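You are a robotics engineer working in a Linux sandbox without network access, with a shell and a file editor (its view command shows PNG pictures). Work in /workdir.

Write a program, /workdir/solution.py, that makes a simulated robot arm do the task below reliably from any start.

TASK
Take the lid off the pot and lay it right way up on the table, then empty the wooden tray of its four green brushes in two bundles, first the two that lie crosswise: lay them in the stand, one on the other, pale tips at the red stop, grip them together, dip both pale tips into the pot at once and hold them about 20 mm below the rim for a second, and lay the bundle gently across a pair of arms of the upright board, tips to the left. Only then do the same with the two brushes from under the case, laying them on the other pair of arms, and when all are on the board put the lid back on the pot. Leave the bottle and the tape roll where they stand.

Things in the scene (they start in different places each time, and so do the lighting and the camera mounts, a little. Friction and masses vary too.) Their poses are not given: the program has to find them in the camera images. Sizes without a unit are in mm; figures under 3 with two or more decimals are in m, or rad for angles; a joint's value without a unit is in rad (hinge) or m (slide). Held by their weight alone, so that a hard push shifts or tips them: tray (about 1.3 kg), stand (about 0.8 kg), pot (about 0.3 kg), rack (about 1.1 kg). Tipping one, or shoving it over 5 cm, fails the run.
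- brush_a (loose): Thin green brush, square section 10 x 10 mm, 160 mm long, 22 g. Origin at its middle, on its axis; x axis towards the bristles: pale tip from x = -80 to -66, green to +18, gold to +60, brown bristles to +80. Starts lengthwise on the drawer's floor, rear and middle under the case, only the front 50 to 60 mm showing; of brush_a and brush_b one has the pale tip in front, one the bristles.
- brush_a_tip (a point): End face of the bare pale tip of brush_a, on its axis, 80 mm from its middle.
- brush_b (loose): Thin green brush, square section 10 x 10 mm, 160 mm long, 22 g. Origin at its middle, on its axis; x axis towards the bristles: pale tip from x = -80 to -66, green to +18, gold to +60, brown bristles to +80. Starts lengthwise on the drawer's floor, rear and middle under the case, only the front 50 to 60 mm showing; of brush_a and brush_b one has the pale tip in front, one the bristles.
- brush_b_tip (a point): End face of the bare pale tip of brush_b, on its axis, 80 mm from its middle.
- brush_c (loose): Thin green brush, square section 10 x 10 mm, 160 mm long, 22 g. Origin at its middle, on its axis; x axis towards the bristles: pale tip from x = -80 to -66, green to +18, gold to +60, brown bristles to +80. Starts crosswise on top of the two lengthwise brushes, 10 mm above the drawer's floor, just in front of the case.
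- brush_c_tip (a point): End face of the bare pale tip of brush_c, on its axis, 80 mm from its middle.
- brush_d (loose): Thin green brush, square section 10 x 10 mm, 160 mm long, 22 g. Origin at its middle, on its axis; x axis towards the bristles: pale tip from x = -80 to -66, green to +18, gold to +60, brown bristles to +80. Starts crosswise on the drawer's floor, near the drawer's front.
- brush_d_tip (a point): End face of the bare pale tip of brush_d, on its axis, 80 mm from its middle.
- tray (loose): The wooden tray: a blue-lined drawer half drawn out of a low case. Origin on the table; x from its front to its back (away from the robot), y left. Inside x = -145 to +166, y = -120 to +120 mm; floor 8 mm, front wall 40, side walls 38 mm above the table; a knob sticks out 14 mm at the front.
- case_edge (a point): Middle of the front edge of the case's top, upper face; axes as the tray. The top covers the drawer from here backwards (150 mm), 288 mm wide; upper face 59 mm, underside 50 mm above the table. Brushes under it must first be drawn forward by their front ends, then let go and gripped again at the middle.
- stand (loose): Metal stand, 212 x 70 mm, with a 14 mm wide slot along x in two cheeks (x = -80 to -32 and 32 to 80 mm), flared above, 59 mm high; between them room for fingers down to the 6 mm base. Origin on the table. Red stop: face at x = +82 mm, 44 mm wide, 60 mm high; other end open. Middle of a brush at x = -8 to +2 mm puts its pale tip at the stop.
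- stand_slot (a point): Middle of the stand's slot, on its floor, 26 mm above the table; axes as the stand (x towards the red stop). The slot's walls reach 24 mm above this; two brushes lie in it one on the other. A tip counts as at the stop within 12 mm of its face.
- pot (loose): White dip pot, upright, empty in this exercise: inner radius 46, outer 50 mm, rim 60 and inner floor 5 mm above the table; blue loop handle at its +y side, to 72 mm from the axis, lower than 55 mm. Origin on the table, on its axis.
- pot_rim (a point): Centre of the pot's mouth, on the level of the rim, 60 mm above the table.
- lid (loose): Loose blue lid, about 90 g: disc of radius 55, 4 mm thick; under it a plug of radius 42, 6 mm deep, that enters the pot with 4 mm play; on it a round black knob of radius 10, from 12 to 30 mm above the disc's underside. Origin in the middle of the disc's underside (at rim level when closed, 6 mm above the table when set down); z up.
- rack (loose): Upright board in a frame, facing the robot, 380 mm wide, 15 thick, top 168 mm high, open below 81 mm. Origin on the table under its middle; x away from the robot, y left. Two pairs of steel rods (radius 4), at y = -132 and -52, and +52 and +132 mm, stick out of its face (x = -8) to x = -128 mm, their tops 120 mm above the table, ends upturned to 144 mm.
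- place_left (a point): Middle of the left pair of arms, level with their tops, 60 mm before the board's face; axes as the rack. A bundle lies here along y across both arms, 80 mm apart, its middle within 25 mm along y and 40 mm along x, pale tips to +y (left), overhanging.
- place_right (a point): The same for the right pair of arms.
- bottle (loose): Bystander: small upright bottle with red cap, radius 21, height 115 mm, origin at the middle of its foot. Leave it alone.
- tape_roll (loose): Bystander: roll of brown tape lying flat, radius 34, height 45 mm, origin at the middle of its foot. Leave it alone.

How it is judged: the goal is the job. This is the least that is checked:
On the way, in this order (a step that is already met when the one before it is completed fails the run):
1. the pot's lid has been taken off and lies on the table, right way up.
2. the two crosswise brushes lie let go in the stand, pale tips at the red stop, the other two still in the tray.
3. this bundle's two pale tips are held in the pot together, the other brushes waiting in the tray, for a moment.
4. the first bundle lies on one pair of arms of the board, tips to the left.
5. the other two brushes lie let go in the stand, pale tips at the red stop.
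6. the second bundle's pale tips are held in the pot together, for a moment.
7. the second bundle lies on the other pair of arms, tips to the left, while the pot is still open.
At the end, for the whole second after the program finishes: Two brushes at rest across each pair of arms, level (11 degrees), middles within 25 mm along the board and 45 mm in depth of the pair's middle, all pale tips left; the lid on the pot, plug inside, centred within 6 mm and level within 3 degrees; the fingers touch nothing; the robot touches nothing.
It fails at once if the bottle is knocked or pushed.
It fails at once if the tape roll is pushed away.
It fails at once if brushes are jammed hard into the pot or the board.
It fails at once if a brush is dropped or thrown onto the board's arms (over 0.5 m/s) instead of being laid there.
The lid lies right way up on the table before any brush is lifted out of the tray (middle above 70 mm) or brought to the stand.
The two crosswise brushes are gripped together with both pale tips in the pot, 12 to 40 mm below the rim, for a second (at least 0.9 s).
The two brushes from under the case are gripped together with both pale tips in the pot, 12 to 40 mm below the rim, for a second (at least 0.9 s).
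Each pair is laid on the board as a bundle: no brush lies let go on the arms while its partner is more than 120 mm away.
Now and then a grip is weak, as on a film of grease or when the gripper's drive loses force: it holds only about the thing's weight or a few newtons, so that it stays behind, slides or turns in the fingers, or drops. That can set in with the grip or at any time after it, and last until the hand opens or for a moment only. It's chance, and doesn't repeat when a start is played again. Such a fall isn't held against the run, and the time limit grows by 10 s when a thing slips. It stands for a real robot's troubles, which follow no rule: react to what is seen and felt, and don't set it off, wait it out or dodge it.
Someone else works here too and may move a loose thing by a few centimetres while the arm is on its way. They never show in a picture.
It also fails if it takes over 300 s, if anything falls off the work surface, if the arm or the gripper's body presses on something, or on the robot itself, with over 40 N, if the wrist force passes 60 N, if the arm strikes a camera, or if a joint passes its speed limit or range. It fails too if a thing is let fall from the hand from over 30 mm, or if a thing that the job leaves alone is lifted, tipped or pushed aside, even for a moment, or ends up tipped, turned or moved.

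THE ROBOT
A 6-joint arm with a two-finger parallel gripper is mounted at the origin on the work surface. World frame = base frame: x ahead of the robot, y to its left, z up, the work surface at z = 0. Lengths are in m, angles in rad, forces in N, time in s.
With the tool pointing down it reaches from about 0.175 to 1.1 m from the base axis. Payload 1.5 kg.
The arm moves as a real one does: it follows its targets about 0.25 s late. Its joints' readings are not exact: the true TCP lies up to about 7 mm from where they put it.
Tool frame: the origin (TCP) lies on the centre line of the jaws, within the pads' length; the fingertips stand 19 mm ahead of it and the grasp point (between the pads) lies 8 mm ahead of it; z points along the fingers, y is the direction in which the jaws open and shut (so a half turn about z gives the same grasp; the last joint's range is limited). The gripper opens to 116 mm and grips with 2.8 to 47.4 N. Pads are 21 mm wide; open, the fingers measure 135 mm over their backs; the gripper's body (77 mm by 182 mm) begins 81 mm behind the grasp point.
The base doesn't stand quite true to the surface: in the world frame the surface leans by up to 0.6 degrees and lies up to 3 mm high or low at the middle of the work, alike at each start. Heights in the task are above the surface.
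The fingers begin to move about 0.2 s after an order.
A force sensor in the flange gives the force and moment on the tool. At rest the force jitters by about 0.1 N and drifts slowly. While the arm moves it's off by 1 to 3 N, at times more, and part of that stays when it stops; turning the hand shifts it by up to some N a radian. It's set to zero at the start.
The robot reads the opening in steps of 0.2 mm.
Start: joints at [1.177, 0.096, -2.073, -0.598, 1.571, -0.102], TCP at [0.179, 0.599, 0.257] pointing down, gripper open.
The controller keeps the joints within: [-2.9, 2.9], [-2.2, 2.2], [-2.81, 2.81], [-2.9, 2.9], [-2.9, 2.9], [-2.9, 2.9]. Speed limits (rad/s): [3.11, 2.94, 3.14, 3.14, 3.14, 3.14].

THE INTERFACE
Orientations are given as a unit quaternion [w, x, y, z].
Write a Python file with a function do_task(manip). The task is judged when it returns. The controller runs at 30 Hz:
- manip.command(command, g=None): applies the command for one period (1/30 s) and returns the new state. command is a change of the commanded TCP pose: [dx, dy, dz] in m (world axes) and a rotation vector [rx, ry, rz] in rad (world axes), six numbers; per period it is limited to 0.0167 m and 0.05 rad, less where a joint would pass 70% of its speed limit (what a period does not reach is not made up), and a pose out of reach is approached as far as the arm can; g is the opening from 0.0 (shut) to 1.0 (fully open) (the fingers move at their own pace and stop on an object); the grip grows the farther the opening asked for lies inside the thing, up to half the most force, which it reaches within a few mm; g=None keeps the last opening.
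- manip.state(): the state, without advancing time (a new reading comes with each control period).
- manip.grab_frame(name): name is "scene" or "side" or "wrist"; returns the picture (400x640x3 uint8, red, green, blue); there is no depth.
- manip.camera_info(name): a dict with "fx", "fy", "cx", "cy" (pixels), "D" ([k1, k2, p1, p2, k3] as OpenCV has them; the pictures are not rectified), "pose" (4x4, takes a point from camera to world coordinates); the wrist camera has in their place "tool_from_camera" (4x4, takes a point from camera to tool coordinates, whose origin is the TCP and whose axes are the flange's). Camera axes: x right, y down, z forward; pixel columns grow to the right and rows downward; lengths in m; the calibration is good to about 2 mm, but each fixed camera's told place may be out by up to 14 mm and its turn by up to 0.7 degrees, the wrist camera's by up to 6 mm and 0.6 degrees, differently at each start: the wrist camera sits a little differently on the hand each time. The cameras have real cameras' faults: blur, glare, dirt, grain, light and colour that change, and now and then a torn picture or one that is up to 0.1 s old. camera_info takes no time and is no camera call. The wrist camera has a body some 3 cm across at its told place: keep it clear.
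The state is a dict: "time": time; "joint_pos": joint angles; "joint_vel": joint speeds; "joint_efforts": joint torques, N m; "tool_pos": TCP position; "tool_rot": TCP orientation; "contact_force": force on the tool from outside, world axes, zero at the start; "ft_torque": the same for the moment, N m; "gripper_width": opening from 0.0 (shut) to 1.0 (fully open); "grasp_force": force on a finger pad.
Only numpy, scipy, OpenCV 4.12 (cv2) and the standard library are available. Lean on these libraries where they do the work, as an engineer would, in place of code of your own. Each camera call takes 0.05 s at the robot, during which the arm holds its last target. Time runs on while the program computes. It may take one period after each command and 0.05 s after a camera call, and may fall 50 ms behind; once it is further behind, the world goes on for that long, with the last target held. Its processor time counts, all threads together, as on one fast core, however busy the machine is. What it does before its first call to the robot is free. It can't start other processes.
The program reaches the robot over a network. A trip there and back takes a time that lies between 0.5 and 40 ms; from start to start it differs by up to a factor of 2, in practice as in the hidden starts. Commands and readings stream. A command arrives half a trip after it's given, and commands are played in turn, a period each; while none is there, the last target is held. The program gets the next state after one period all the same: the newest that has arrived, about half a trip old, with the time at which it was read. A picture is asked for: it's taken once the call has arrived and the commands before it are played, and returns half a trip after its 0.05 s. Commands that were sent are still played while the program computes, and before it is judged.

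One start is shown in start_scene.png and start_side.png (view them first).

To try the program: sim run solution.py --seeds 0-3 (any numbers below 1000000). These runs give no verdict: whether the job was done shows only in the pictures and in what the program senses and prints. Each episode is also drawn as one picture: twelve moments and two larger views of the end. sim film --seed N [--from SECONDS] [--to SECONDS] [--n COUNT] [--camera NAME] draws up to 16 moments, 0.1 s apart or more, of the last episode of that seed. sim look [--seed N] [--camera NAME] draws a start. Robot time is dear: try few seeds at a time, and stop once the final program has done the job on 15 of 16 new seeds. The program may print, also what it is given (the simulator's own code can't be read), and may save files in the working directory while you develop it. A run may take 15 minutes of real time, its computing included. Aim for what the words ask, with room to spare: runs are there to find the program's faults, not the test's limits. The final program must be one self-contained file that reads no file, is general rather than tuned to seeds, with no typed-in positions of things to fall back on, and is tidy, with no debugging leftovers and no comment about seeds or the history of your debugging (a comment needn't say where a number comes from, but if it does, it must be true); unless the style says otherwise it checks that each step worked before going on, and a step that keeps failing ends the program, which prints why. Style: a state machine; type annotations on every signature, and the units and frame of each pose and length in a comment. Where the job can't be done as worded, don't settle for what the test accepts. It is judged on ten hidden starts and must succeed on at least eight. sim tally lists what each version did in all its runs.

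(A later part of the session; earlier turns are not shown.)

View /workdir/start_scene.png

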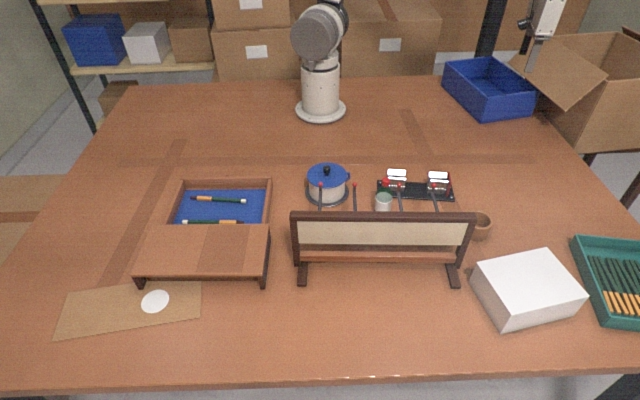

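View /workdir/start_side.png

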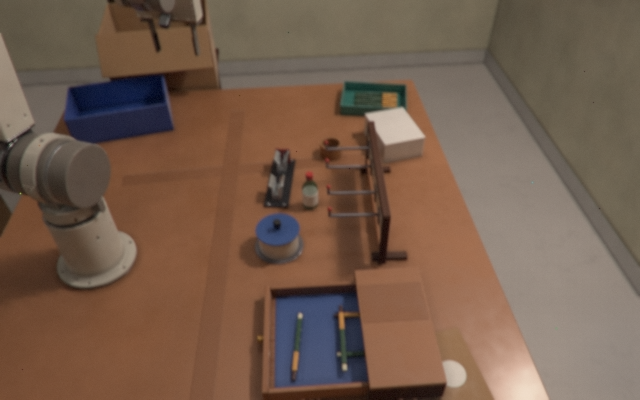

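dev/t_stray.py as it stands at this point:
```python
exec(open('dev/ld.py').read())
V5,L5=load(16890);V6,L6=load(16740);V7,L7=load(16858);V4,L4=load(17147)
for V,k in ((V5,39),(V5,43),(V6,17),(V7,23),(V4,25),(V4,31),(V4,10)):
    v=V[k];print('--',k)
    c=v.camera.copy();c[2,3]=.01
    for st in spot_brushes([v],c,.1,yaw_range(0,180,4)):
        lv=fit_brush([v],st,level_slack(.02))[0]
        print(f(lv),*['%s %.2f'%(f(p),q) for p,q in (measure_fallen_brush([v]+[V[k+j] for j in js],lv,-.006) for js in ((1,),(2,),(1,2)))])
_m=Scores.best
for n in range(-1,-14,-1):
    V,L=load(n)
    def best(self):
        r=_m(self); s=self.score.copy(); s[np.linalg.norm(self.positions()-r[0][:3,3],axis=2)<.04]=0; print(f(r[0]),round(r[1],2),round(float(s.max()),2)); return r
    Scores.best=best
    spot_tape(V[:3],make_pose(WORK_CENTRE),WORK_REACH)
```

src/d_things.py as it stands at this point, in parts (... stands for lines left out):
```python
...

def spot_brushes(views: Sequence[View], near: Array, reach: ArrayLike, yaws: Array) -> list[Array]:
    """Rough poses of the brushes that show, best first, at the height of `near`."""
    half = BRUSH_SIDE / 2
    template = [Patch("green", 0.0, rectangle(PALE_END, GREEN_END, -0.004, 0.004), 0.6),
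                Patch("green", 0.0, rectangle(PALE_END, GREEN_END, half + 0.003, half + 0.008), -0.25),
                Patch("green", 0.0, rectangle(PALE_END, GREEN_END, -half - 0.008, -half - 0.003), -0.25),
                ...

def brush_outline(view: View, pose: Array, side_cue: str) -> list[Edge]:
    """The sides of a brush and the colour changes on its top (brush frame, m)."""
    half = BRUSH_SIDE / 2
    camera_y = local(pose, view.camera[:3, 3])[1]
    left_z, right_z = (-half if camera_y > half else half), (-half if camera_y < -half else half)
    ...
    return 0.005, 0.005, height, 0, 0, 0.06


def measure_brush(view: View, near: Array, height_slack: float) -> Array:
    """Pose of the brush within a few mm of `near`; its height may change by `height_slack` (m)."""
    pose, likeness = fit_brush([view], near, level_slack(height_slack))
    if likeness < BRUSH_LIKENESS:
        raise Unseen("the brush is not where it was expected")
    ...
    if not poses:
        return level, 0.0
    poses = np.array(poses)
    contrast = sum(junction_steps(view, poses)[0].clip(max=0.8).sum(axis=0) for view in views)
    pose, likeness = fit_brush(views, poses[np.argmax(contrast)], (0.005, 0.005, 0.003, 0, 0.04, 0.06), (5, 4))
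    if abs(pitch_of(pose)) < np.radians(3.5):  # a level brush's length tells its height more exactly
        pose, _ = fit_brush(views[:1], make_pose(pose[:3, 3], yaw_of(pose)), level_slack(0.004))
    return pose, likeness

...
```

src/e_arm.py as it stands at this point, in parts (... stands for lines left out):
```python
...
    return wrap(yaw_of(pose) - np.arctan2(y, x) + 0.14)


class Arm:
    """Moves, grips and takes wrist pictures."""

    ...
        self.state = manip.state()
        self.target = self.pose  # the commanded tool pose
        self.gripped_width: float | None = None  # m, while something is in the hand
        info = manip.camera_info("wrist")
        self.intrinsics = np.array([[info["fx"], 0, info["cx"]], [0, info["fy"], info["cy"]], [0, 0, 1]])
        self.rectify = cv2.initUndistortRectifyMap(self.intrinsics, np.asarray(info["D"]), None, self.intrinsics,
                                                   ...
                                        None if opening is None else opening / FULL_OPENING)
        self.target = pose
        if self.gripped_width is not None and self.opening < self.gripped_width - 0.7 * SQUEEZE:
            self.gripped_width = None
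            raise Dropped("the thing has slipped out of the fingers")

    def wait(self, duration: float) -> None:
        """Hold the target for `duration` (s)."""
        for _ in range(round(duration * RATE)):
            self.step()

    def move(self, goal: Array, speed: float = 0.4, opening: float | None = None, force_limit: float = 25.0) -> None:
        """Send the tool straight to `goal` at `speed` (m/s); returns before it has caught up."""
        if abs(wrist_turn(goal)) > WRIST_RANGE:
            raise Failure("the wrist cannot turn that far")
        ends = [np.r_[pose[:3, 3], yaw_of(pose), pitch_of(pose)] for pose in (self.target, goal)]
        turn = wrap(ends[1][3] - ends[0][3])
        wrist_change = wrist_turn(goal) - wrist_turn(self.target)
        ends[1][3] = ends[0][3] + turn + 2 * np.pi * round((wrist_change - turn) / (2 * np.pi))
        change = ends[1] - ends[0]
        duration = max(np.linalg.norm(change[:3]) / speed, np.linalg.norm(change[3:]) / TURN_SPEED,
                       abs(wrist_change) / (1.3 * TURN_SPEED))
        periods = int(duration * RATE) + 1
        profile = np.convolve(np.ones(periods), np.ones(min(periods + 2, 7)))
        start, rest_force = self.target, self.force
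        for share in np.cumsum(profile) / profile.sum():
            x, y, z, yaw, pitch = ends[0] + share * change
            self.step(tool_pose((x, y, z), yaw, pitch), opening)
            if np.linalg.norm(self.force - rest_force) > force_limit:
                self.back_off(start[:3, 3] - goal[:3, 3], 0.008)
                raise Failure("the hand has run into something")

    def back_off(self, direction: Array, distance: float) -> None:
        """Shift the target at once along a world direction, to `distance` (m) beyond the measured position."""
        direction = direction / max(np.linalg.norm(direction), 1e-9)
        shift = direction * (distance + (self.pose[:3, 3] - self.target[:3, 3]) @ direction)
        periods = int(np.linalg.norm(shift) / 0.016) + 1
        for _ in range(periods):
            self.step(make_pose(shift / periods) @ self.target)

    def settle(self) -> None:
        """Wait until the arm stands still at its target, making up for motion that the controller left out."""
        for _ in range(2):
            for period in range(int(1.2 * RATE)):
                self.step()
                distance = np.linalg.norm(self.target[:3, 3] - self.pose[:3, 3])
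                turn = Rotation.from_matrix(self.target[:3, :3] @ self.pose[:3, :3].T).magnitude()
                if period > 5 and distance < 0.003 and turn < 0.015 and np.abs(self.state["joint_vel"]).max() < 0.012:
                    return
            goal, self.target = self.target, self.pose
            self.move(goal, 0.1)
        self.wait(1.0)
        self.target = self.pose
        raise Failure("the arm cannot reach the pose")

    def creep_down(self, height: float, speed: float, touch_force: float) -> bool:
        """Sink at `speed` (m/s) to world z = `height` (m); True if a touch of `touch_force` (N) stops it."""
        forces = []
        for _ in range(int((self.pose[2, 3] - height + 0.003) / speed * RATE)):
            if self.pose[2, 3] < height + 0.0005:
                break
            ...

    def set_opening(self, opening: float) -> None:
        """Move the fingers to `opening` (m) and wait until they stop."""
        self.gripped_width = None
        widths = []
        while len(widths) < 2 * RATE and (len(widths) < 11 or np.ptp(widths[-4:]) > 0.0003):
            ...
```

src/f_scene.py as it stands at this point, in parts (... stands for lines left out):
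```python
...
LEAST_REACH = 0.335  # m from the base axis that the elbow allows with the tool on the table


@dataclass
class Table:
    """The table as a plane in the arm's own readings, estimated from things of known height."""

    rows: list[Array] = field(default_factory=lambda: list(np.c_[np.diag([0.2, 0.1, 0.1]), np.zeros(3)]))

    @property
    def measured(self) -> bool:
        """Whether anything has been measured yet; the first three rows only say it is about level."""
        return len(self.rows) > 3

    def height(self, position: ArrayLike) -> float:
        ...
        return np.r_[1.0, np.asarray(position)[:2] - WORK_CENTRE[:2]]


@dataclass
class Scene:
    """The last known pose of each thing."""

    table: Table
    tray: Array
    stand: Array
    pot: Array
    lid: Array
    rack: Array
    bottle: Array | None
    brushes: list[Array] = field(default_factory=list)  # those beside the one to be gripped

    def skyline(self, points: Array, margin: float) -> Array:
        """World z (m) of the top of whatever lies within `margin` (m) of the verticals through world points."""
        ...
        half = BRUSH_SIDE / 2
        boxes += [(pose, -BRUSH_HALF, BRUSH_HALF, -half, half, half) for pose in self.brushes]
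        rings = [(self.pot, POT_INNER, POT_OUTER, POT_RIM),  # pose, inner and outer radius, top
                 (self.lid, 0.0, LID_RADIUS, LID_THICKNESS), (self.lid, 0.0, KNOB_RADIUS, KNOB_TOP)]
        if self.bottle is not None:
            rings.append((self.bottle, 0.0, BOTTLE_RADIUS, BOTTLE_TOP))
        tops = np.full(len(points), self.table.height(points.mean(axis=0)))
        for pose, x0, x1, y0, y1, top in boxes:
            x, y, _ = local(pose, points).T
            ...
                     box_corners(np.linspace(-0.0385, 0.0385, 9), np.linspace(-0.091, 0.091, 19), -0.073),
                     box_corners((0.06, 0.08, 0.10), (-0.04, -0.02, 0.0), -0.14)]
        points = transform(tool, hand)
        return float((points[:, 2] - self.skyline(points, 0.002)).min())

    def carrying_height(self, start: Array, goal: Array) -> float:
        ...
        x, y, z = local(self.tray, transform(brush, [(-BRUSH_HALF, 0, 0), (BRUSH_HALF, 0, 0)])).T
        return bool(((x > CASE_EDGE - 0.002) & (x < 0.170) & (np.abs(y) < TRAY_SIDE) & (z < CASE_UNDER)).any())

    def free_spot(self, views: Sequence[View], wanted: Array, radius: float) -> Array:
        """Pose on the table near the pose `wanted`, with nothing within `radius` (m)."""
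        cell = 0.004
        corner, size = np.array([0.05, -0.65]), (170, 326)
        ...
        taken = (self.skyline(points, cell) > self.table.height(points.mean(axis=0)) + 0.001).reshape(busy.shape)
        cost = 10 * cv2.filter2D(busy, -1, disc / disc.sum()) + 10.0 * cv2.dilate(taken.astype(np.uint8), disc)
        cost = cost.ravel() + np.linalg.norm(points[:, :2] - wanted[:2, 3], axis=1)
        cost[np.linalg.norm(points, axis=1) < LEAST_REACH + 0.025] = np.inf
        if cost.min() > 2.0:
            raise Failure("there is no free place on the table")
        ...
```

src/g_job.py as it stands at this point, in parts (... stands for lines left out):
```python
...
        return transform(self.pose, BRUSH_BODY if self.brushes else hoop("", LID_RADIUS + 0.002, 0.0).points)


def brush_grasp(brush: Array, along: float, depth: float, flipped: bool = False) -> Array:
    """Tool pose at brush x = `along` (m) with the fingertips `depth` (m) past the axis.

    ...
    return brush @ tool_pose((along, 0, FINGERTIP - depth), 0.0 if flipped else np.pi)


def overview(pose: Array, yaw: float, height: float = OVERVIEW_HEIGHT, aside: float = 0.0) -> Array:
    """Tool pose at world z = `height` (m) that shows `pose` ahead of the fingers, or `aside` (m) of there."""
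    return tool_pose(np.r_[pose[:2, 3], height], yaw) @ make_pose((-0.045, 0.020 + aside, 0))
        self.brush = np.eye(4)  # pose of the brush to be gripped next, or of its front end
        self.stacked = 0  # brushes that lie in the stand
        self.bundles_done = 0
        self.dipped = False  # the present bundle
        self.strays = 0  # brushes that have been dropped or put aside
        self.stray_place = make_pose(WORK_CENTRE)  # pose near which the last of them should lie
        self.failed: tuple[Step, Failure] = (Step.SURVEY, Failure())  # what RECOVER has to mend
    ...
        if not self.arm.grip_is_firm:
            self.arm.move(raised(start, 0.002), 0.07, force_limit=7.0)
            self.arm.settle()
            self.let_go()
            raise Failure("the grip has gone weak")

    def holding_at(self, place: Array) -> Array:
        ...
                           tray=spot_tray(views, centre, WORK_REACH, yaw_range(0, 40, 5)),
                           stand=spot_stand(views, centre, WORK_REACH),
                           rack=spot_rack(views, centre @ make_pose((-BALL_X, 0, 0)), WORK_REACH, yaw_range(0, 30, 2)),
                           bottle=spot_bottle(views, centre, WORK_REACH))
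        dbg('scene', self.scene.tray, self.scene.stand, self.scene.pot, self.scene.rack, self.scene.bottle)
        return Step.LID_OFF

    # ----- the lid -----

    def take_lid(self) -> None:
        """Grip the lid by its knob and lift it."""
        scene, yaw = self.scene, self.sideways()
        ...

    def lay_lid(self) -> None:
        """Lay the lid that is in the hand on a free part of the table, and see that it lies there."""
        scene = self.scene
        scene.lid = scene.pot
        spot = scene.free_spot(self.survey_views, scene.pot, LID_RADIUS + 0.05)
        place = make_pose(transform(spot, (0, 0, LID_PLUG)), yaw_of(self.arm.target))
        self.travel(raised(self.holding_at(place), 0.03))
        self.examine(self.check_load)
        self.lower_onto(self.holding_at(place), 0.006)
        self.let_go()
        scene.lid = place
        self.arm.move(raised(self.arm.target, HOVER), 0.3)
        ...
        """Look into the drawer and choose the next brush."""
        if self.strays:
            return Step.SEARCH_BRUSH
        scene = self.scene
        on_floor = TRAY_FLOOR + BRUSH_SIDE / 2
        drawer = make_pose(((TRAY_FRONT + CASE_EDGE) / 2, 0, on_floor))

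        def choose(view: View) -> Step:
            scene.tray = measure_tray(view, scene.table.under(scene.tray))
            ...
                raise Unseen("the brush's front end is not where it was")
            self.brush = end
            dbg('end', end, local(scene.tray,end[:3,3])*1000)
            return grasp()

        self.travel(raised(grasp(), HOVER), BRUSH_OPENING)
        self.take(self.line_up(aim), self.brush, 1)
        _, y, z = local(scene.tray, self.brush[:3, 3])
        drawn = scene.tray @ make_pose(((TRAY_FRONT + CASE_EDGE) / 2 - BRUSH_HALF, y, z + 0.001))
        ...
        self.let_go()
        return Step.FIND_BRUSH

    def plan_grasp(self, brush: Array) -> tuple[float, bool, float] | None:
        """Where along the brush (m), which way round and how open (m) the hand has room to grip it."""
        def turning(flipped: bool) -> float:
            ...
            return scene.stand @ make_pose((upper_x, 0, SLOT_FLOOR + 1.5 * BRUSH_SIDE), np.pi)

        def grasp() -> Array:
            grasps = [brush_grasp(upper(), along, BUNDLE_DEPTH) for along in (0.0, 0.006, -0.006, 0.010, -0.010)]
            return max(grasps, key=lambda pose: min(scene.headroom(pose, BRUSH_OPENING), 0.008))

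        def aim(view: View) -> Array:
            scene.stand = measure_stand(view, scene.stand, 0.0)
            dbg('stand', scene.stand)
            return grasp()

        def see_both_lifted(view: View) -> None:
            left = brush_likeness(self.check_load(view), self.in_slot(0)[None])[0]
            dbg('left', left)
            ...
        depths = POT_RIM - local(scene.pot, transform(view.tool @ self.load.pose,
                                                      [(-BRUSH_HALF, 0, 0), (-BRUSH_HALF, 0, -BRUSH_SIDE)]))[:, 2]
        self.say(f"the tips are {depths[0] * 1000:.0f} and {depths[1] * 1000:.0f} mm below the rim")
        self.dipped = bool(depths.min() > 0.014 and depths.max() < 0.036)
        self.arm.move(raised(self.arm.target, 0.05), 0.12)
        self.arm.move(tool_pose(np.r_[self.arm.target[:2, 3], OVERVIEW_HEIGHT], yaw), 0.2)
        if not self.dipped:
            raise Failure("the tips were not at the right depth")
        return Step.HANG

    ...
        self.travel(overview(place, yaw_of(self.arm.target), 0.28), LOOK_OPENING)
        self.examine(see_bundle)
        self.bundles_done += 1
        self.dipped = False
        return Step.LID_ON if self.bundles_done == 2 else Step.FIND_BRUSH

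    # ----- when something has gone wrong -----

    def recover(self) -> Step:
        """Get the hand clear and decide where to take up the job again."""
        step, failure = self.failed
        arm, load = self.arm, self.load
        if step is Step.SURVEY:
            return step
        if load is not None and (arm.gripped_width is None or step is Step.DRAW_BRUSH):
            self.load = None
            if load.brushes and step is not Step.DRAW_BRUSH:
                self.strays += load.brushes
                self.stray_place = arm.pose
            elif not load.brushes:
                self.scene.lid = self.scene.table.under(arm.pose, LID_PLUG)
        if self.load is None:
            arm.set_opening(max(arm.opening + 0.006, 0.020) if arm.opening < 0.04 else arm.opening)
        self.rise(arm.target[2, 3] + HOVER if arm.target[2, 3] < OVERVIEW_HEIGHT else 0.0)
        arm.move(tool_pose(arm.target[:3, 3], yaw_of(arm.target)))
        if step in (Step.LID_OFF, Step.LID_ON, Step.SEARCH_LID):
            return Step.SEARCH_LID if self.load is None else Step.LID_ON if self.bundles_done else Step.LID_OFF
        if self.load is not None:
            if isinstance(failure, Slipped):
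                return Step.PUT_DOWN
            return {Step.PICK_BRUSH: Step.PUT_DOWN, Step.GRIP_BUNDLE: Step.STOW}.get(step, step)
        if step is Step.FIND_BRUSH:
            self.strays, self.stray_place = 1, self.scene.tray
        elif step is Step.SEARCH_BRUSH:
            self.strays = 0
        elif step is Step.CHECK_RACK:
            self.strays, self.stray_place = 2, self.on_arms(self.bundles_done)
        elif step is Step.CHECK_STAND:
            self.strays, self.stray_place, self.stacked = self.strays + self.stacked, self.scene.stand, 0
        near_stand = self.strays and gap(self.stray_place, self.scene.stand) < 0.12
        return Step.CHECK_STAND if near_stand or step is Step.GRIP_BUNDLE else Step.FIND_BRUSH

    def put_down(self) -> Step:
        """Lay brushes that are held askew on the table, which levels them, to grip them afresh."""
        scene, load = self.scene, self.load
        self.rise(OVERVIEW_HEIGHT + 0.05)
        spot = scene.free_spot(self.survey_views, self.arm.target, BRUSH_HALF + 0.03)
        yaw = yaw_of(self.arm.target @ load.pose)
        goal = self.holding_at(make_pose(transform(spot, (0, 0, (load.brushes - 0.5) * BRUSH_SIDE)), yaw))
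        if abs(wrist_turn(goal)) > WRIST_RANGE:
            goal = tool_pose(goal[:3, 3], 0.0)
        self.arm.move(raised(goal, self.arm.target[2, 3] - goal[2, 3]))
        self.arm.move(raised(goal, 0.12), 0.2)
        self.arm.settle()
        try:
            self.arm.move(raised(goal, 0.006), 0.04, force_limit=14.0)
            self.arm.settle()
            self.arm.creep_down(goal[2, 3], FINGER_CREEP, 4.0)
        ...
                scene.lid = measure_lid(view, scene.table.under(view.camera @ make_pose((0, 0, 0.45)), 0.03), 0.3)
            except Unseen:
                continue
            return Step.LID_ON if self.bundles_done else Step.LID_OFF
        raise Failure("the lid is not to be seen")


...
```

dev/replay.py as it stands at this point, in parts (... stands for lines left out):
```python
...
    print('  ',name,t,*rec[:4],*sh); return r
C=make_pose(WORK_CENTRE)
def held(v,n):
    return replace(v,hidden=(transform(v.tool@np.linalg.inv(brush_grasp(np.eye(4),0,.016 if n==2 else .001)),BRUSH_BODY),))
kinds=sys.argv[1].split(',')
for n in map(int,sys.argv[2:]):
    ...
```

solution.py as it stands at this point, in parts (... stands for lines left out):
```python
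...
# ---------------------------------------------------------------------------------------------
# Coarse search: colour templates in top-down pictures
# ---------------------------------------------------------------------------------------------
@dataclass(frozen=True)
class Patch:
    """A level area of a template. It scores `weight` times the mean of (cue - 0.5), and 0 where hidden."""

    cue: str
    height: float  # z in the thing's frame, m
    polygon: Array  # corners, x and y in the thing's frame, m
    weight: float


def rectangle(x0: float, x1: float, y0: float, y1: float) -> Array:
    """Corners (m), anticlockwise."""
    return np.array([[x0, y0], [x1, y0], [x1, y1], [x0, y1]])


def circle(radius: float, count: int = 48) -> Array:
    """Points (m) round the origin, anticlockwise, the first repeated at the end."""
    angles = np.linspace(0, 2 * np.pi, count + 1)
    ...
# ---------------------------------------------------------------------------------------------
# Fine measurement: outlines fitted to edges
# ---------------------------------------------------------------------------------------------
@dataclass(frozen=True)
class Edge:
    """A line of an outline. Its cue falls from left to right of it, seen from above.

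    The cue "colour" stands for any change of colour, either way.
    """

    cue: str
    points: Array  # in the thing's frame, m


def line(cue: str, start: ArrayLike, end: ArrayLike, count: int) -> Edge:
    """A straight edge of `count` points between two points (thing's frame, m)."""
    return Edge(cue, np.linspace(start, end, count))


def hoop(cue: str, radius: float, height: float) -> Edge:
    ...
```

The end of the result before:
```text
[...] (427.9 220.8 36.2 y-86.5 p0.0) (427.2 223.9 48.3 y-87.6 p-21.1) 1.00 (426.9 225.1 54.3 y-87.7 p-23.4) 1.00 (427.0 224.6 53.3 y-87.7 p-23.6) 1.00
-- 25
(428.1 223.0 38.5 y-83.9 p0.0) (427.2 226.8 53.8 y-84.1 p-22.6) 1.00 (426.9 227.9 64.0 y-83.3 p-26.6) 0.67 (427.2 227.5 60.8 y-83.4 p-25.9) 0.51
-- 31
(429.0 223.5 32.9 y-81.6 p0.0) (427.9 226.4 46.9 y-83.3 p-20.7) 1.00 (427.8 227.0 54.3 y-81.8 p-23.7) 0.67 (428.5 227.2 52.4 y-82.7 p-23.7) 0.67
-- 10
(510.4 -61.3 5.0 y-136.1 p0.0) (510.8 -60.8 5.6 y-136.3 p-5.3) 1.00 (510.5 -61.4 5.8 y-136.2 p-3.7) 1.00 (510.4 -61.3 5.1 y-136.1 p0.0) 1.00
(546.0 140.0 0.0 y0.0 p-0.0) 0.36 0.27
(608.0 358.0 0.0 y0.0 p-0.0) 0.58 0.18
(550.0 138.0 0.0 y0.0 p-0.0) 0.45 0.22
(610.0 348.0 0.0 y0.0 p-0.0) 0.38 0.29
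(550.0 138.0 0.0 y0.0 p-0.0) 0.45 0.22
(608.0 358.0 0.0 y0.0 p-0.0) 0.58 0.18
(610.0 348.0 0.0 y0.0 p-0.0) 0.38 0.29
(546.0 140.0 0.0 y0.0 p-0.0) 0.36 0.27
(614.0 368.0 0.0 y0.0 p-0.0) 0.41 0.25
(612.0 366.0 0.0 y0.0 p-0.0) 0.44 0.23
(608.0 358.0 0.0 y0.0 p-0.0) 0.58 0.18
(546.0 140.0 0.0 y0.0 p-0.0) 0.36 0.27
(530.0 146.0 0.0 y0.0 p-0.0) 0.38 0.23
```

```bash
cd /workdir && python3 - <<'EOF'
s=open('src/d_things.py').read()
a=s.index("    half = BRUSH_SIDE / 2\n    pixels = views[0].project(transform(level");b=s.index("    contrast = sum(")
s=s[:a]+'''    anchor = make_pose((GREEN_END, 0, BRUSH_SIDE / 2))
    sight = (level @ anchor)[:3, 3] - views[0].camera[:3, 3]
    hinge = np.cross(level[:3, 0], sight)  # turning about this keeps the brush on its line in the first view
    axes = Rotation.from_rotvec(np.outer(np.radians(np.arange(-50, 51, 2)), hinge / np.linalg.norm(hinge))).apply(level[:3, 0])
    turns = np.array([make_pose((0, 0, 0), np.arctan2(y, x), -np.arcsin(z)) @ np.linalg.inv(anchor)
                      @ make_pose((slide, 0, 0)) for (x, y, z), slide in product(axes, (-0.003, 0.0, 0.003))])
    heights = table + np.arange(0.008, 0.150, 0.003)
    shifts = np.array([make_pose(views[0].camera[:3, 3] + sight * (z - views[0].camera[2, 3]) / sight[2]) for z in heights])
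    poses = (shifts[:, None] @ turns).reshape(-1, 4, 4)
    poses = poses[poses[:, 2, 3] - BRUSH_HALF * np.abs(poses[:, 2, 0]) > table - 0.002]
'''+s[b:]
s=s.replace("    contrast = sum(junction_steps(view, poses)[0].clip(max=0.8).sum(axis=0) for view in views)\n",
"    contrast = sum(junction_steps(view, poses)[0].clip(max=0.8).sum(axis=0)\n                   + along_brush(view, view.cues[\"green\"], poses, np.linspace(PALE_END, GREEN_END, 8)).mean(axis=1)\n                   for view in views)\n")
open('src/d_things.py','w').write(s)
EOF
cat >> dev/t_stray.py <<'EOF'
EOF
sed -i '/^_m=Scores/,$d' dev/t_stray.py; cat >> dev/t_stray.py <<'EOF'
ims=[]
for V,k in ((V5,39),(V7,23),(V4,31)):
    v=V[k];c=v.camera.copy();c[2,3]=.01
    P=[measure_fallen_brush(V[k:k+3],fit_brush([v],st,level_slack(.02))[0],-.006)[0] for st in spot_brushes([v],c,.1,yaw_range(0,180,4))]
    for w in V[k:k+3]:
        im=cv2.resize(w.image,None,fx=2,fy=2)
        for p in P:
            for u in w.project(transform(p,box_corners((-.08,-.066,.018,.06,.08),(-.005,.005),.005))): cv2.circle(im,tuple((u*2+.5).round().astype(int)),2,(255,0,255),-1)
        cx=int(np.clip(w.project(P[0][:3,3])[0]*2-200,0,880)); cy=int(np.clip(w.project(P[0][:3,3])[1]*2-230,0,340));ims.append(im[cy:cy+460,cx:cx+400])
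show(ims,c=3)
EOF
time python3 dev/t_stray.py
```

View /workdir/pics/t.png

```text
-- 39
(414.9 5.0 35.7 y-92.1 p0.0) (415.6 -4.9 49.3 y-89.9 p-34.7) 1.00 (415.5 -4.7 48.9 y-89.9 p-34.5) 1.00 (415.6 -4.8 49.2 y-90.0 p-34.6) 1.00
(431.3 6.8 29.8 y-83.5 p0.0) (432.0 -2.5 47.5 y-82.0 p-33.8) 1.00 (432.6 -2.4 50.2 y-83.0 p-33.9) 1.00 (432.4 -2.5 46.7 y-82.5 p-33.5) 1.00
-- 43
(415.8 5.2 35.9 y-91.5 p0.0) (416.4 -4.8 49.4 y-89.2 p-34.6) 1.00 (416.6 -4.6 47.4 y-88.7 p-34.2) 1.00 (416.5 -4.7 48.2 y-89.0 p-34.4) 1.00
(431.6 6.9 29.6 y-83.9 p0.0) (432.5 -2.4 46.0 y-82.6 p-33.6) 1.00 (433.0 -2.4 50.5 y-83.2 p-34.1) 1.00 (432.7 -2.4 46.5 y-83.0 p-33.6) 1.00
-- 17
(513.2 149.3 -1.9 y-100.2 p0.0) (513.2 149.3 -1.8 y-100.2 p0.0) 1.00 (513.2 149.3 -1.8 y-100.2 p0.0) 1.00 (513.2 149.3 -1.8 y-100.2 p0.0) 1.00
(491.2 142.3 0.9 y-127.5 p0.0) (491.6 142.3 5.2 y-127.9 p5.6) 0.98 (491.1 142.3 5.7 y-127.3 p3.6) 1.00 (491.3 142.4 6.0 y-127.3 p4.6) 0.97
-- 23
(446.7 222.4 36.6 y-77.5 p0.0) (445.8 222.4 51.6 y-80.2 p-35.8) 1.00 (446.2 221.0 43.7 y-80.1 p-34.0) 1.00 (445.6 222.0 46.7 y-80.1 p-35.2) 1.00
(427.9 220.8 36.2 y-86.5 p0.0) (427.6 220.2 48.0 y-87.9 p-35.0) 1.00 (427.5 220.0 46.8 y-88.3 p-35.1) 1.00 (427.5 220.1 47.0 y-88.3 p-35.0) 1.00
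-- 25
(428.1 223.0 38.5 y-83.9 p0.0) (427.9 223.8 57.7 y-84.8 p-35.8) 1.00 (428.0 223.6 57.2 y-84.3 p-35.5) 0.67 (428.1 223.8 57.3 y-84.4 p-35.6) 0.67
-- 31
(429.0 223.5 32.9 y-81.6 p0.0) (429.0 223.0 46.8 y-82.6 p-34.2) 1.00 (429.1 222.6 46.7 y-82.6 p-34.1) 1.00 (429.1 223.0 47.1 y-82.6 p-34.2) 1.00
-- 10
(510.4 -61.3 5.0 y-136.1 p0.0) (510.8 -60.8 5.5 y-136.3 p-4.8) 1.00 (510.5 -61.4 5.8 y-136.2 p-3.7) 1.00 (510.4 -61.3 5.1 y-136.1 p0.0) 1.00

real	0m7.639s
user	0m7.943s
sys	0m0.269s
```

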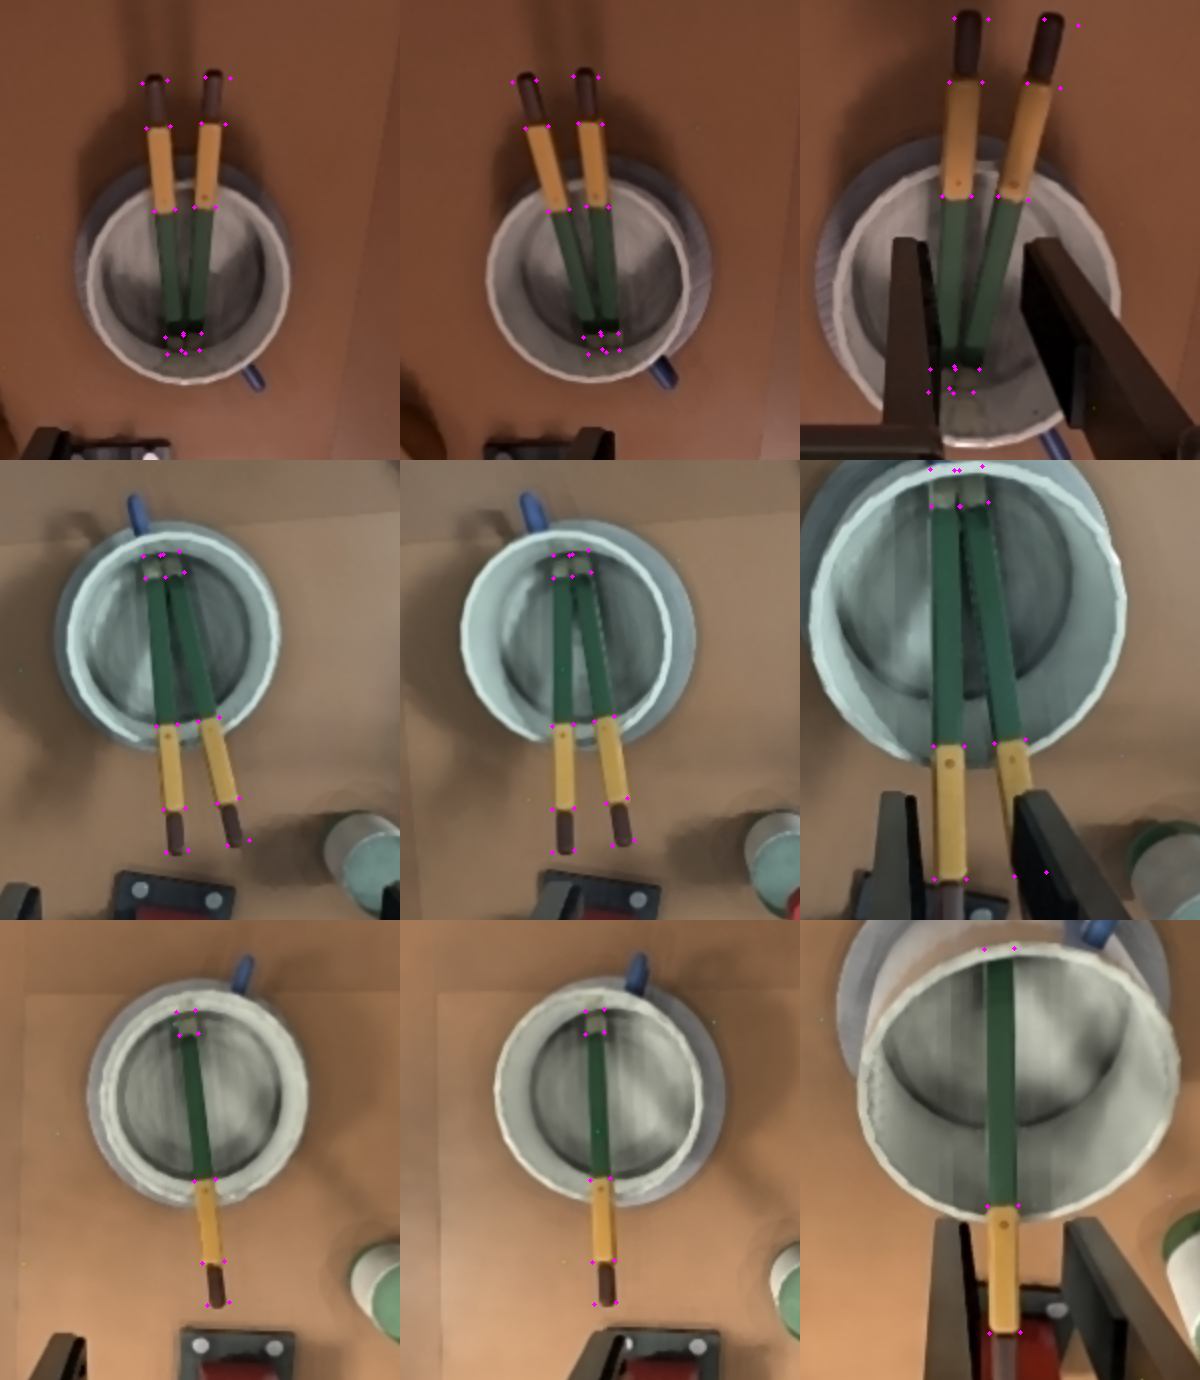

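```bash
cd /workdir && python3 - <<'EOF'
s=open('src/e_arm.py').read()
a=s.index("    def move(");b=s.index("    def back_off(")
s=s[:a]+'''    def move(self, goal: Array, speed: float = 0.4, opening: float | None = None, force_limit: float = 25.0) -> None:
        """Send the tool straight to `goal` at `speed` (m/s); returns before the arm has caught up.

        Until the next move, a change of the force by `force_limit` (N) counts as a collision.
        """
        if abs(wrist_turn(goal)) > WRIST_RANGE:
            raise Failure("the wrist cannot turn that far")
        start, end = (np.r_[pose[:3, 3], yaw_of(pose), pitch_of(pose)] for pose in (self.target, goal))
        change = end - start
        wrist_change = wrist_turn(goal) - wrist_turn(self.target)
        change[3] += 2 * np.pi * round((wrist_change - change[3]) / (2 * np.pi))
        duration = max(np.linalg.norm(change[:3]) / speed, np.linalg.norm(change[3:]) / TURN_SPEED,
                       abs(wrist_change) / (1.3 * TURN_SPEED))
        periods = int(duration * RATE) + 1
        profile = np.convolve(np.ones(periods), np.ones(min(periods + 2, 7)))
        self.guard = Guard(self.force, force_limit, -change[:3])
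        for share in np.cumsum(profile) / profile.sum():
            x, y, z, yaw, pitch = start + share * change
            self.step(tool_pose((x, y, z), yaw, pitch), opening)
            self.check_guard()

    def check_guard(self) -> None:
        """On a collision, draw back and fail."""
        guard = self.guard
        if guard is not None and np.linalg.norm(self.force - guard.rest_force) > guard.limit:
            self.guard = None
            self.back_off(guard.retreat, 0.008)
            self.wait(0.4)
            raise Failure("the hand has run into something")

'''+s[b:]
s=s.replace('''                self.step()
                distance =''','''                self.step()
                self.check_guard()
                distance =''')
s=s.replace('''            goal, self.target = self.target, self.pose
            self.move(goal, 0.1)
''','''            goal, self.target = self.target, self.pose
            self.move(goal, 0.1, force_limit=7.0)
''')
s=s.replace('''        forces = []
''','''        self.guard, forces = None, []
''').replace('''        self.gripped_width = None
        widths = []''','''        self.gripped_width = self.guard = None
        widths = []''')
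s=s.replace('''class Arm:''','''@dataclass
class Guard:
    """What counts as a collision in a move."""

    rest_force: Array  # N, world axes
    limit: float  # N of change
    retreat: Array  # world direction back the way the tool came


class Arm:''').replace('''        info = manip.camera_info''','''        self.guard: Guard | None = None
        info = manip.camera_info''')
open('src/e_arm.py','w').write(s)

s=open('src/f_scene.py').read()
s=s.replace("    bottle: Array | None\n","    bottle: Array | None\n    tape: Array | None\n")
s=s.replace('''        half = BRUSH_SIDE / 2
        boxes += [(pose, -BRUSH_HALF, BRUSH_HALF, -half, half, half) for pose in self.brushes]
''','''        half = BRUSH_SIDE / 2
        for brush, x in product(self.brushes, np.arange(-0.075, 0.076, 0.010)):  # in level pieces, with 4 mm to spare
            boxes.append((make_pose(transform(brush, (x, 0, 0)), yaw_of(brush)), -half, half, -half, half, half + 0.004))
''')
s=s.replace('''                 (self.lid, 0.0, LID_RADIUS''','''                 (self.pot, POT_OUTER, 0.072, 0.055),  # wherever its handle may be
                 (self.lid, 0.0, LID_RADIUS''')
s=s.replace('''        if self.bottle is not None:
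            rings.append((self.bottle, 0.0, BOTTLE_RADIUS, BOTTLE_TOP))
''','''        rings += [(pose, 0.0, radius, top) for pose, radius, top in
                  ((self.bottle, BOTTLE_RADIUS, BOTTLE_TOP), (self.tape, TAPE_RADIUS, TAPE_TOP)) if pose is not None]
''')
s=s.replace("self.skyline(points, 0.002)","self.skyline(points, 0.0015)")
s=s.replace('''wanted: Array, radius: float) -> Array:
        """Pose on the table near the pose `wanted`, with nothing within `radius` (m)."""''','''wanted: Array, radius: float, overhang: float) -> Array:
        """Pose on the table near the pose `wanted`, clear for `radius` (m) and in reach for `overhang` (m) round it."""''').replace("LEAST_REACH + 0.025]","LEAST_REACH + overhang]")
open('src/f_scene.py','w').write(s)

s=open('src/g_job.py').read()
s=s.replace("bottle=spot_bottle(views, centre, WORK_REACH))","bottle=spot_bottle(views, centre, WORK_REACH), tape=spot_tape(views, centre, WORK_REACH))")
s=s.replace("LID_RADIUS + 0.05)","LID_RADIUS + 0.045, 0.025)").replace("self.arm.target, BRUSH_HALF + 0.03)","self.arm.target, BRUSH_HALF + 0.03, 0.02 + abs(load.pose[0, 3]))")
a=s.index("    def plan_grasp(");b=s.index("    def stow(")
s=s[:a]+'''    def plan_grasp(self, brush: Array) -> Grasp | None:
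        """The grasp nearest to the brush's middle for which the hand has room."""
        def turning(flipped: bool) -> float:
            here, there = (wrist_turn(Grasp(flipped=flipped).on(pose)) for pose in (brush, self.in_slot(0)))
            return abs(here - wrist_turn(self.arm.target)) + abs(there - here) + 0.8 * flipped

        for along, flipped, (opening, aside) in product(
                sorted(np.arange(-14, 15) * 0.005, key=abs), sorted((False, True), key=turning),
                ((BRUSH_OPENING, 0.0), (0.018, 0.0), (0.018, 0.0025), (0.018, -0.0025))):
            grasp = Grasp(along, BRUSH_DEPTH, flipped, opening, aside)
            tool = grasp.on(brush)
            if (abs(wrist_turn(tool)) < WRIST_RANGE - 0.1 and np.linalg.norm(tool[:3, 3]) > LEAST_REACH
                    and self.scene.headroom(tool, opening) > -0.002):
                return grasp
        return None

    def pick_brush(self) -> Step:
        """Grip the chosen brush, at its middle if there is room, and lift it."""
        grasp = self.plan_grasp(self.brush)
        if grasp is None:
            raise Failure("there is no room to grip the brush")
        if self.strays:  # its height is less sure, so reach deeper and feel the way
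            grasp = replace(grasp, depth=0.003)

        def aim(view: View) -> Array:
            self.brush = measure_brush(view, self.brush)
            dbg('brush', self.brush, grasp)
            return grasp.on(self.brush)

        self.travel(raised(grasp.on(self.brush), HOVER), grasp.opening)
        self.take(self.line_up(aim), self.brush, 1, careful=0.014 if self.strays else 0.002)
        self.load.pose[1, 3] = 0.0  # the pads have centred it
        self.scene.brushes = []
        self.lift(HOVER)
        self.strays = max(self.strays - 1, 0)
        return Step.STOW if abs(grasp.along) < OFF_MIDDLE - 0.004 else Step.PUT_DOWN

'''+s[b:]
a=s.index("def brush_grasp(");b=s.index("def overview(")
s=s[:a]+'''@dataclass(frozen=True)
class Grasp:
    """How to grip a brush."""

    along: float = 0.0  # brush x, m
    depth: float = BRUSH_DEPTH  # m that the fingertips pass its axis
    flipped: bool = False  # the camera is on the side of the bristles, not of the pale tip
    opening: float = BRUSH_OPENING  # m, on the way down
    aside: float = 0.0  # brush y, m

    def on(self, brush: Array) -> Array:
        """Tool pose for the brush at this pose."""
        return brush @ tool_pose((self.along, self.aside, FINGERTIP - self.depth), 0.0 if self.flipped else np.pi)


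'''+s[b:]
s=s.replace('''        scene = self.scene

        def grasp() -> Array:
            return brush_grasp(self.brush, 0.022, BRUSH_DEPTH, flipped=True)
''','''        scene, grasp = self.scene, Grasp(along=0.022, flipped=True)
''').replace('''            return grasp()

        self.travel(raised(grasp(), HOVER), BRUSH_OPENING)
        self.take(self.line_up(aim), self.brush, 1)''','''            return grasp.on(end)

        self.travel(raised(grasp.on(self.brush), HOVER), grasp.opening)
        self.take(self.line_up(aim), self.brush, 1)''')
s=s.replace("brush_grasp(upper(), along, BUNDLE_DEPTH)","Grasp(along, BUNDLE_DEPTH).on(upper())")
# dipped is local
s=s.replace("        self.dipped = False  # the present bundle\n","").replace("        self.dipped = False\n","").replace("        self.dipped = bool(depths.min() > 0.014 and depths.max() < 0.036)\n","").replace("        if not self.dipped:\n","        if depths.min() < 0.013 or depths.max() > 0.036:\n")
# recover
a=s.index("    def recover(");b=s.index("    def put_down(")
s=s[:a]+'''    def recover(self) -> Step:
        """Get the hand clear and decide where to take up the job again."""
        step, failure = self.failed
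        arm, load = self.arm, self.load
        if step is Step.SURVEY:
            return step
        if load is not None and (arm.gripped_width is None or step is Step.DRAW_BRUSH):
            self.load = None
            if not load.brushes:
                self.scene.lid = arm.pose
            elif step is not Step.DRAW_BRUSH:
                self.stray_place = arm.pose
                self.strays = max(self.strays, 1) if step is Step.PICK_BRUSH else self.strays + load.brushes
        if self.load is None:
            arm.set_opening(max(arm.opening + 0.004, 0.018) if arm.opening < 0.04 else arm.opening)
        if arm.target[2, 3] < OVERVIEW_HEIGHT:
            arm.move(raised(arm.target, HOVER), 0.12, force_limit=np.inf)
        arm.move(tool_pose(arm.target[:3, 3], yaw_of(arm.target)))
        if step in (Step.LID_OFF, Step.LID_ON, Step.SEARCH_LID):
            return Step.SEARCH_LID if self.load is None else self.lid_step()
        if self.load is None:
            return self.resume_empty_handed(step)
        if step is Step.PICK_BRUSH:
            self.strays = max(self.strays - 1, 0)
            return Step.PUT_DOWN
        if isinstance(failure, Slipped):
            return Step.PUT_DOWN
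        return Step.STOW if step is Step.GRIP_BUNDLE else step

    def resume_empty_handed(self, failed: Step) -> Step:
        """Note which brushes are unaccounted for after a failed step, and choose where to look first."""
        scene, arms = self.scene, self.on_arms(self.bundles_done)
        if failed is Step.HANG and gap(self.stray_place, arms) < 0.05:
            self.strays = 0
            return Step.CHECK_RACK
        if failed is Step.FIND_BRUSH:
            self.strays, self.stray_place = 1, scene.tray
        elif failed is Step.SEARCH_BRUSH:
            self.strays = 0
        elif failed is Step.CHECK_RACK:
            self.strays, self.stray_place = 2, arms
        elif failed is Step.CHECK_STAND:
            self.strays, self.stray_place, self.stacked = self.strays + self.stacked, scene.stand, 0
            return Step.CHECK_STAND if not self.strays else Step.SEARCH_BRUSH
        near_stand = self.strays and gap(self.stray_place, scene.stand) < 0.12
        return Step.CHECK_STAND if near_stand or failed is Step.GRIP_BUNDLE else Step.FIND_BRUSH

'''+s[b:]
s=s.replace("            return Step.LID_ON if self.bundles_done else Step.LID_OFF\n","            return self.lid_step()\n")
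s=s.replace('''    def take_lid(''','''    def lid_step(self) -> Step:
        """The step in which the lid is to be moved next."""
        return Step.LID_ON if self.bundles_done else Step.LID_OFF

    def take_lid(''')
s=s.replace("raise Failure(\"the grip has gone weak\")","raise Failure(\"the grip has gone weak\")")
s=s.replace('''            self.let_go()
            raise Failure("the grip has gone weak")''','''            self.stacked = 2 if self.load.brushes == 2 else self.stacked
            self.let_go()
            raise Failure("the grip has gone weak")''')
open('src/g_job.py','w').write(s)
s=open('src/d_things.py').read()
s=s.replace('''def measure_brush(view: View, near: Array, height_slack: float) -> Array:
    """Pose of the brush within a few mm of `near`; its height may change by `height_slack` (m)."""
    pose, likeness = fit_brush([view], near, level_slack(height_slack))''','''def measure_brush(view: View, near: Array) -> Array:
    """Pose of the brush within a few mm of `near`, at the same height and slope."""
    pose, likeness = fit_brush([view], near, level_slack(0.0))''')
open('src/d_things.py','w').write(s)
EOF
sed -i 's/brush_grasp(np.eye(4),0,.016 if n==2 else .001)/Grasp().on(np.eye(4))/' dev/replay.py
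sed -n '/def put_down/,$p' src/g_job.py
```

```text
    def put_down(self) -> Step:
        """Lay brushes that are held askew on the table, which levels them, to grip them afresh."""
        scene, load = self.scene, self.load
        self.rise(OVERVIEW_HEIGHT + 0.05)
        spot = scene.free_spot(self.survey_views, self.arm.target, BRUSH_HALF + 0.03, 0.02 + abs(load.pose[0, 3]))
        yaw = yaw_of(self.arm.target @ load.pose)
        goal = self.holding_at(make_pose(transform(spot, (0, 0, (load.brushes - 0.5) * BRUSH_SIDE)), yaw))
        if abs(wrist_turn(goal)) > WRIST_RANGE:
            goal = tool_pose(goal[:3, 3], 0.0)
        self.arm.move(raised(goal, self.arm.target[2, 3] - goal[2, 3]))
        self.arm.move(raised(goal, 0.12), 0.2)
        self.arm.settle()
        try:
            self.arm.move(raised(goal, 0.006), 0.04, force_limit=14.0)
            self.arm.settle()
            self.arm.creep_down(goal[2, 3], FINGER_CREEP, 4.0)
        except Dropped:
            raise
        except Failure as failure:
            self.say(f"letting go early: {failure}")
        self.let_go()
        self.strays, self.stray_place = self.strays + load.brushes, spot
        return Step.SEARCH_BRUSH

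    def search_brush(self) -> Step:
        """Find a stray brush, first near where it was lost."""
        scene = self.scene

        def look() -> View:
            settled = [transform(self.on_arms(bundle), 1.2 * BRUSH_BODY) for bundle in range(self.bundles_done)]
            settled += [transform(self.in_slot(layer), BRUSH_BODY) for layer in range(self.stacked)]
            return replace(self.arm.look(), hidden=tuple(settled))

        def inspect(rough: Array) -> list[Array]:
            yaw = yaw_of(rough) + np.pi * (abs(wrist_turn(rough)) > np.pi / 2)
            self.travel(overview(rough, yaw, 0.24, aside=-0.01), LOOK_OPENING)
            views = [look()]
            self.arm.move(self.arm.target @ make_pose((0, 0.07, 0)), 0.2)
            views.append(look())
            table, found = scene.table.height(rough[:3, 3]), []
            for height in (0.010, 0.060, 0.125):
                for start in spot_brushes(views[:1], scene.table.under(rough, height), 0.08, yaw_range(0, 180, 4)):
                    pose, likeness = measure_fallen_brush(views, fit_brush(views[:1], start, level_slack(0.02))[0], table)
                    dbg('stray', start, pose, likeness)
                    if likeness > BRUSH_LIKENESS and all(np.abs(pose - other).max() > 0.006 and
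                                                         np.linalg.norm((pose - other)[:3, 3]) > 0.006 for other in found):
                        found.append(pose)
                if found:
                    break
            return found

        for pose in (overview(self.stray_place, 0.0, 0.32), *sorted(SURVEY, key=lambda pose: gap(pose, self.stray_place))):
            self.travel(pose, FULL_OPENING)
            view = look()
            seen = spot_brushes([view], scene.table.under(view.camera @ make_pose((0, 0, 0.45)), 0.025), 0.3, yaw_range(0, 180, 4))
            seen = [rough for rough in seen if not scene.is_under_case(rough) and gap(rough, np.eye(4)) < 0.85]
            for rough in sorted(seen, key=lambda rough: gap(rough, self.stray_place))[:3]:
                found = sorted(inspect(rough), key=lambda brush: -brush[2, 3])
                for brush in found:
                    scene.brushes = [other for other in found if other is not brush]
                    if not scene.is_under_case(brush) and self.plan_grasp(brush) is not None:
                        self.brush = brush
                        return Step.PICK_BRUSH
        raise Failure("no stray brush is seen that could be gripped")

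    def search_lid(self) -> Step:
        """Find the lid, first near where it was lost."""
        scene = self.scene
        for pose in (overview(scene.lid, self.sideways(), 0.32), *SURVEY):
            self.travel(pose, FULL_OPENING)
            view = self.arm.look()
            try:
                scene.lid = measure_lid(view, scene.table.under(view.camera @ make_pose((0, 0, 0.45)), 0.03), 0.3)
            except Unseen:
                continue
            return self.lid_step()
        raise Failure("the lid is not to be seen")


def do_task(manip: Any) -> None:
    """Entry point."""
    Job(manip).run()
```

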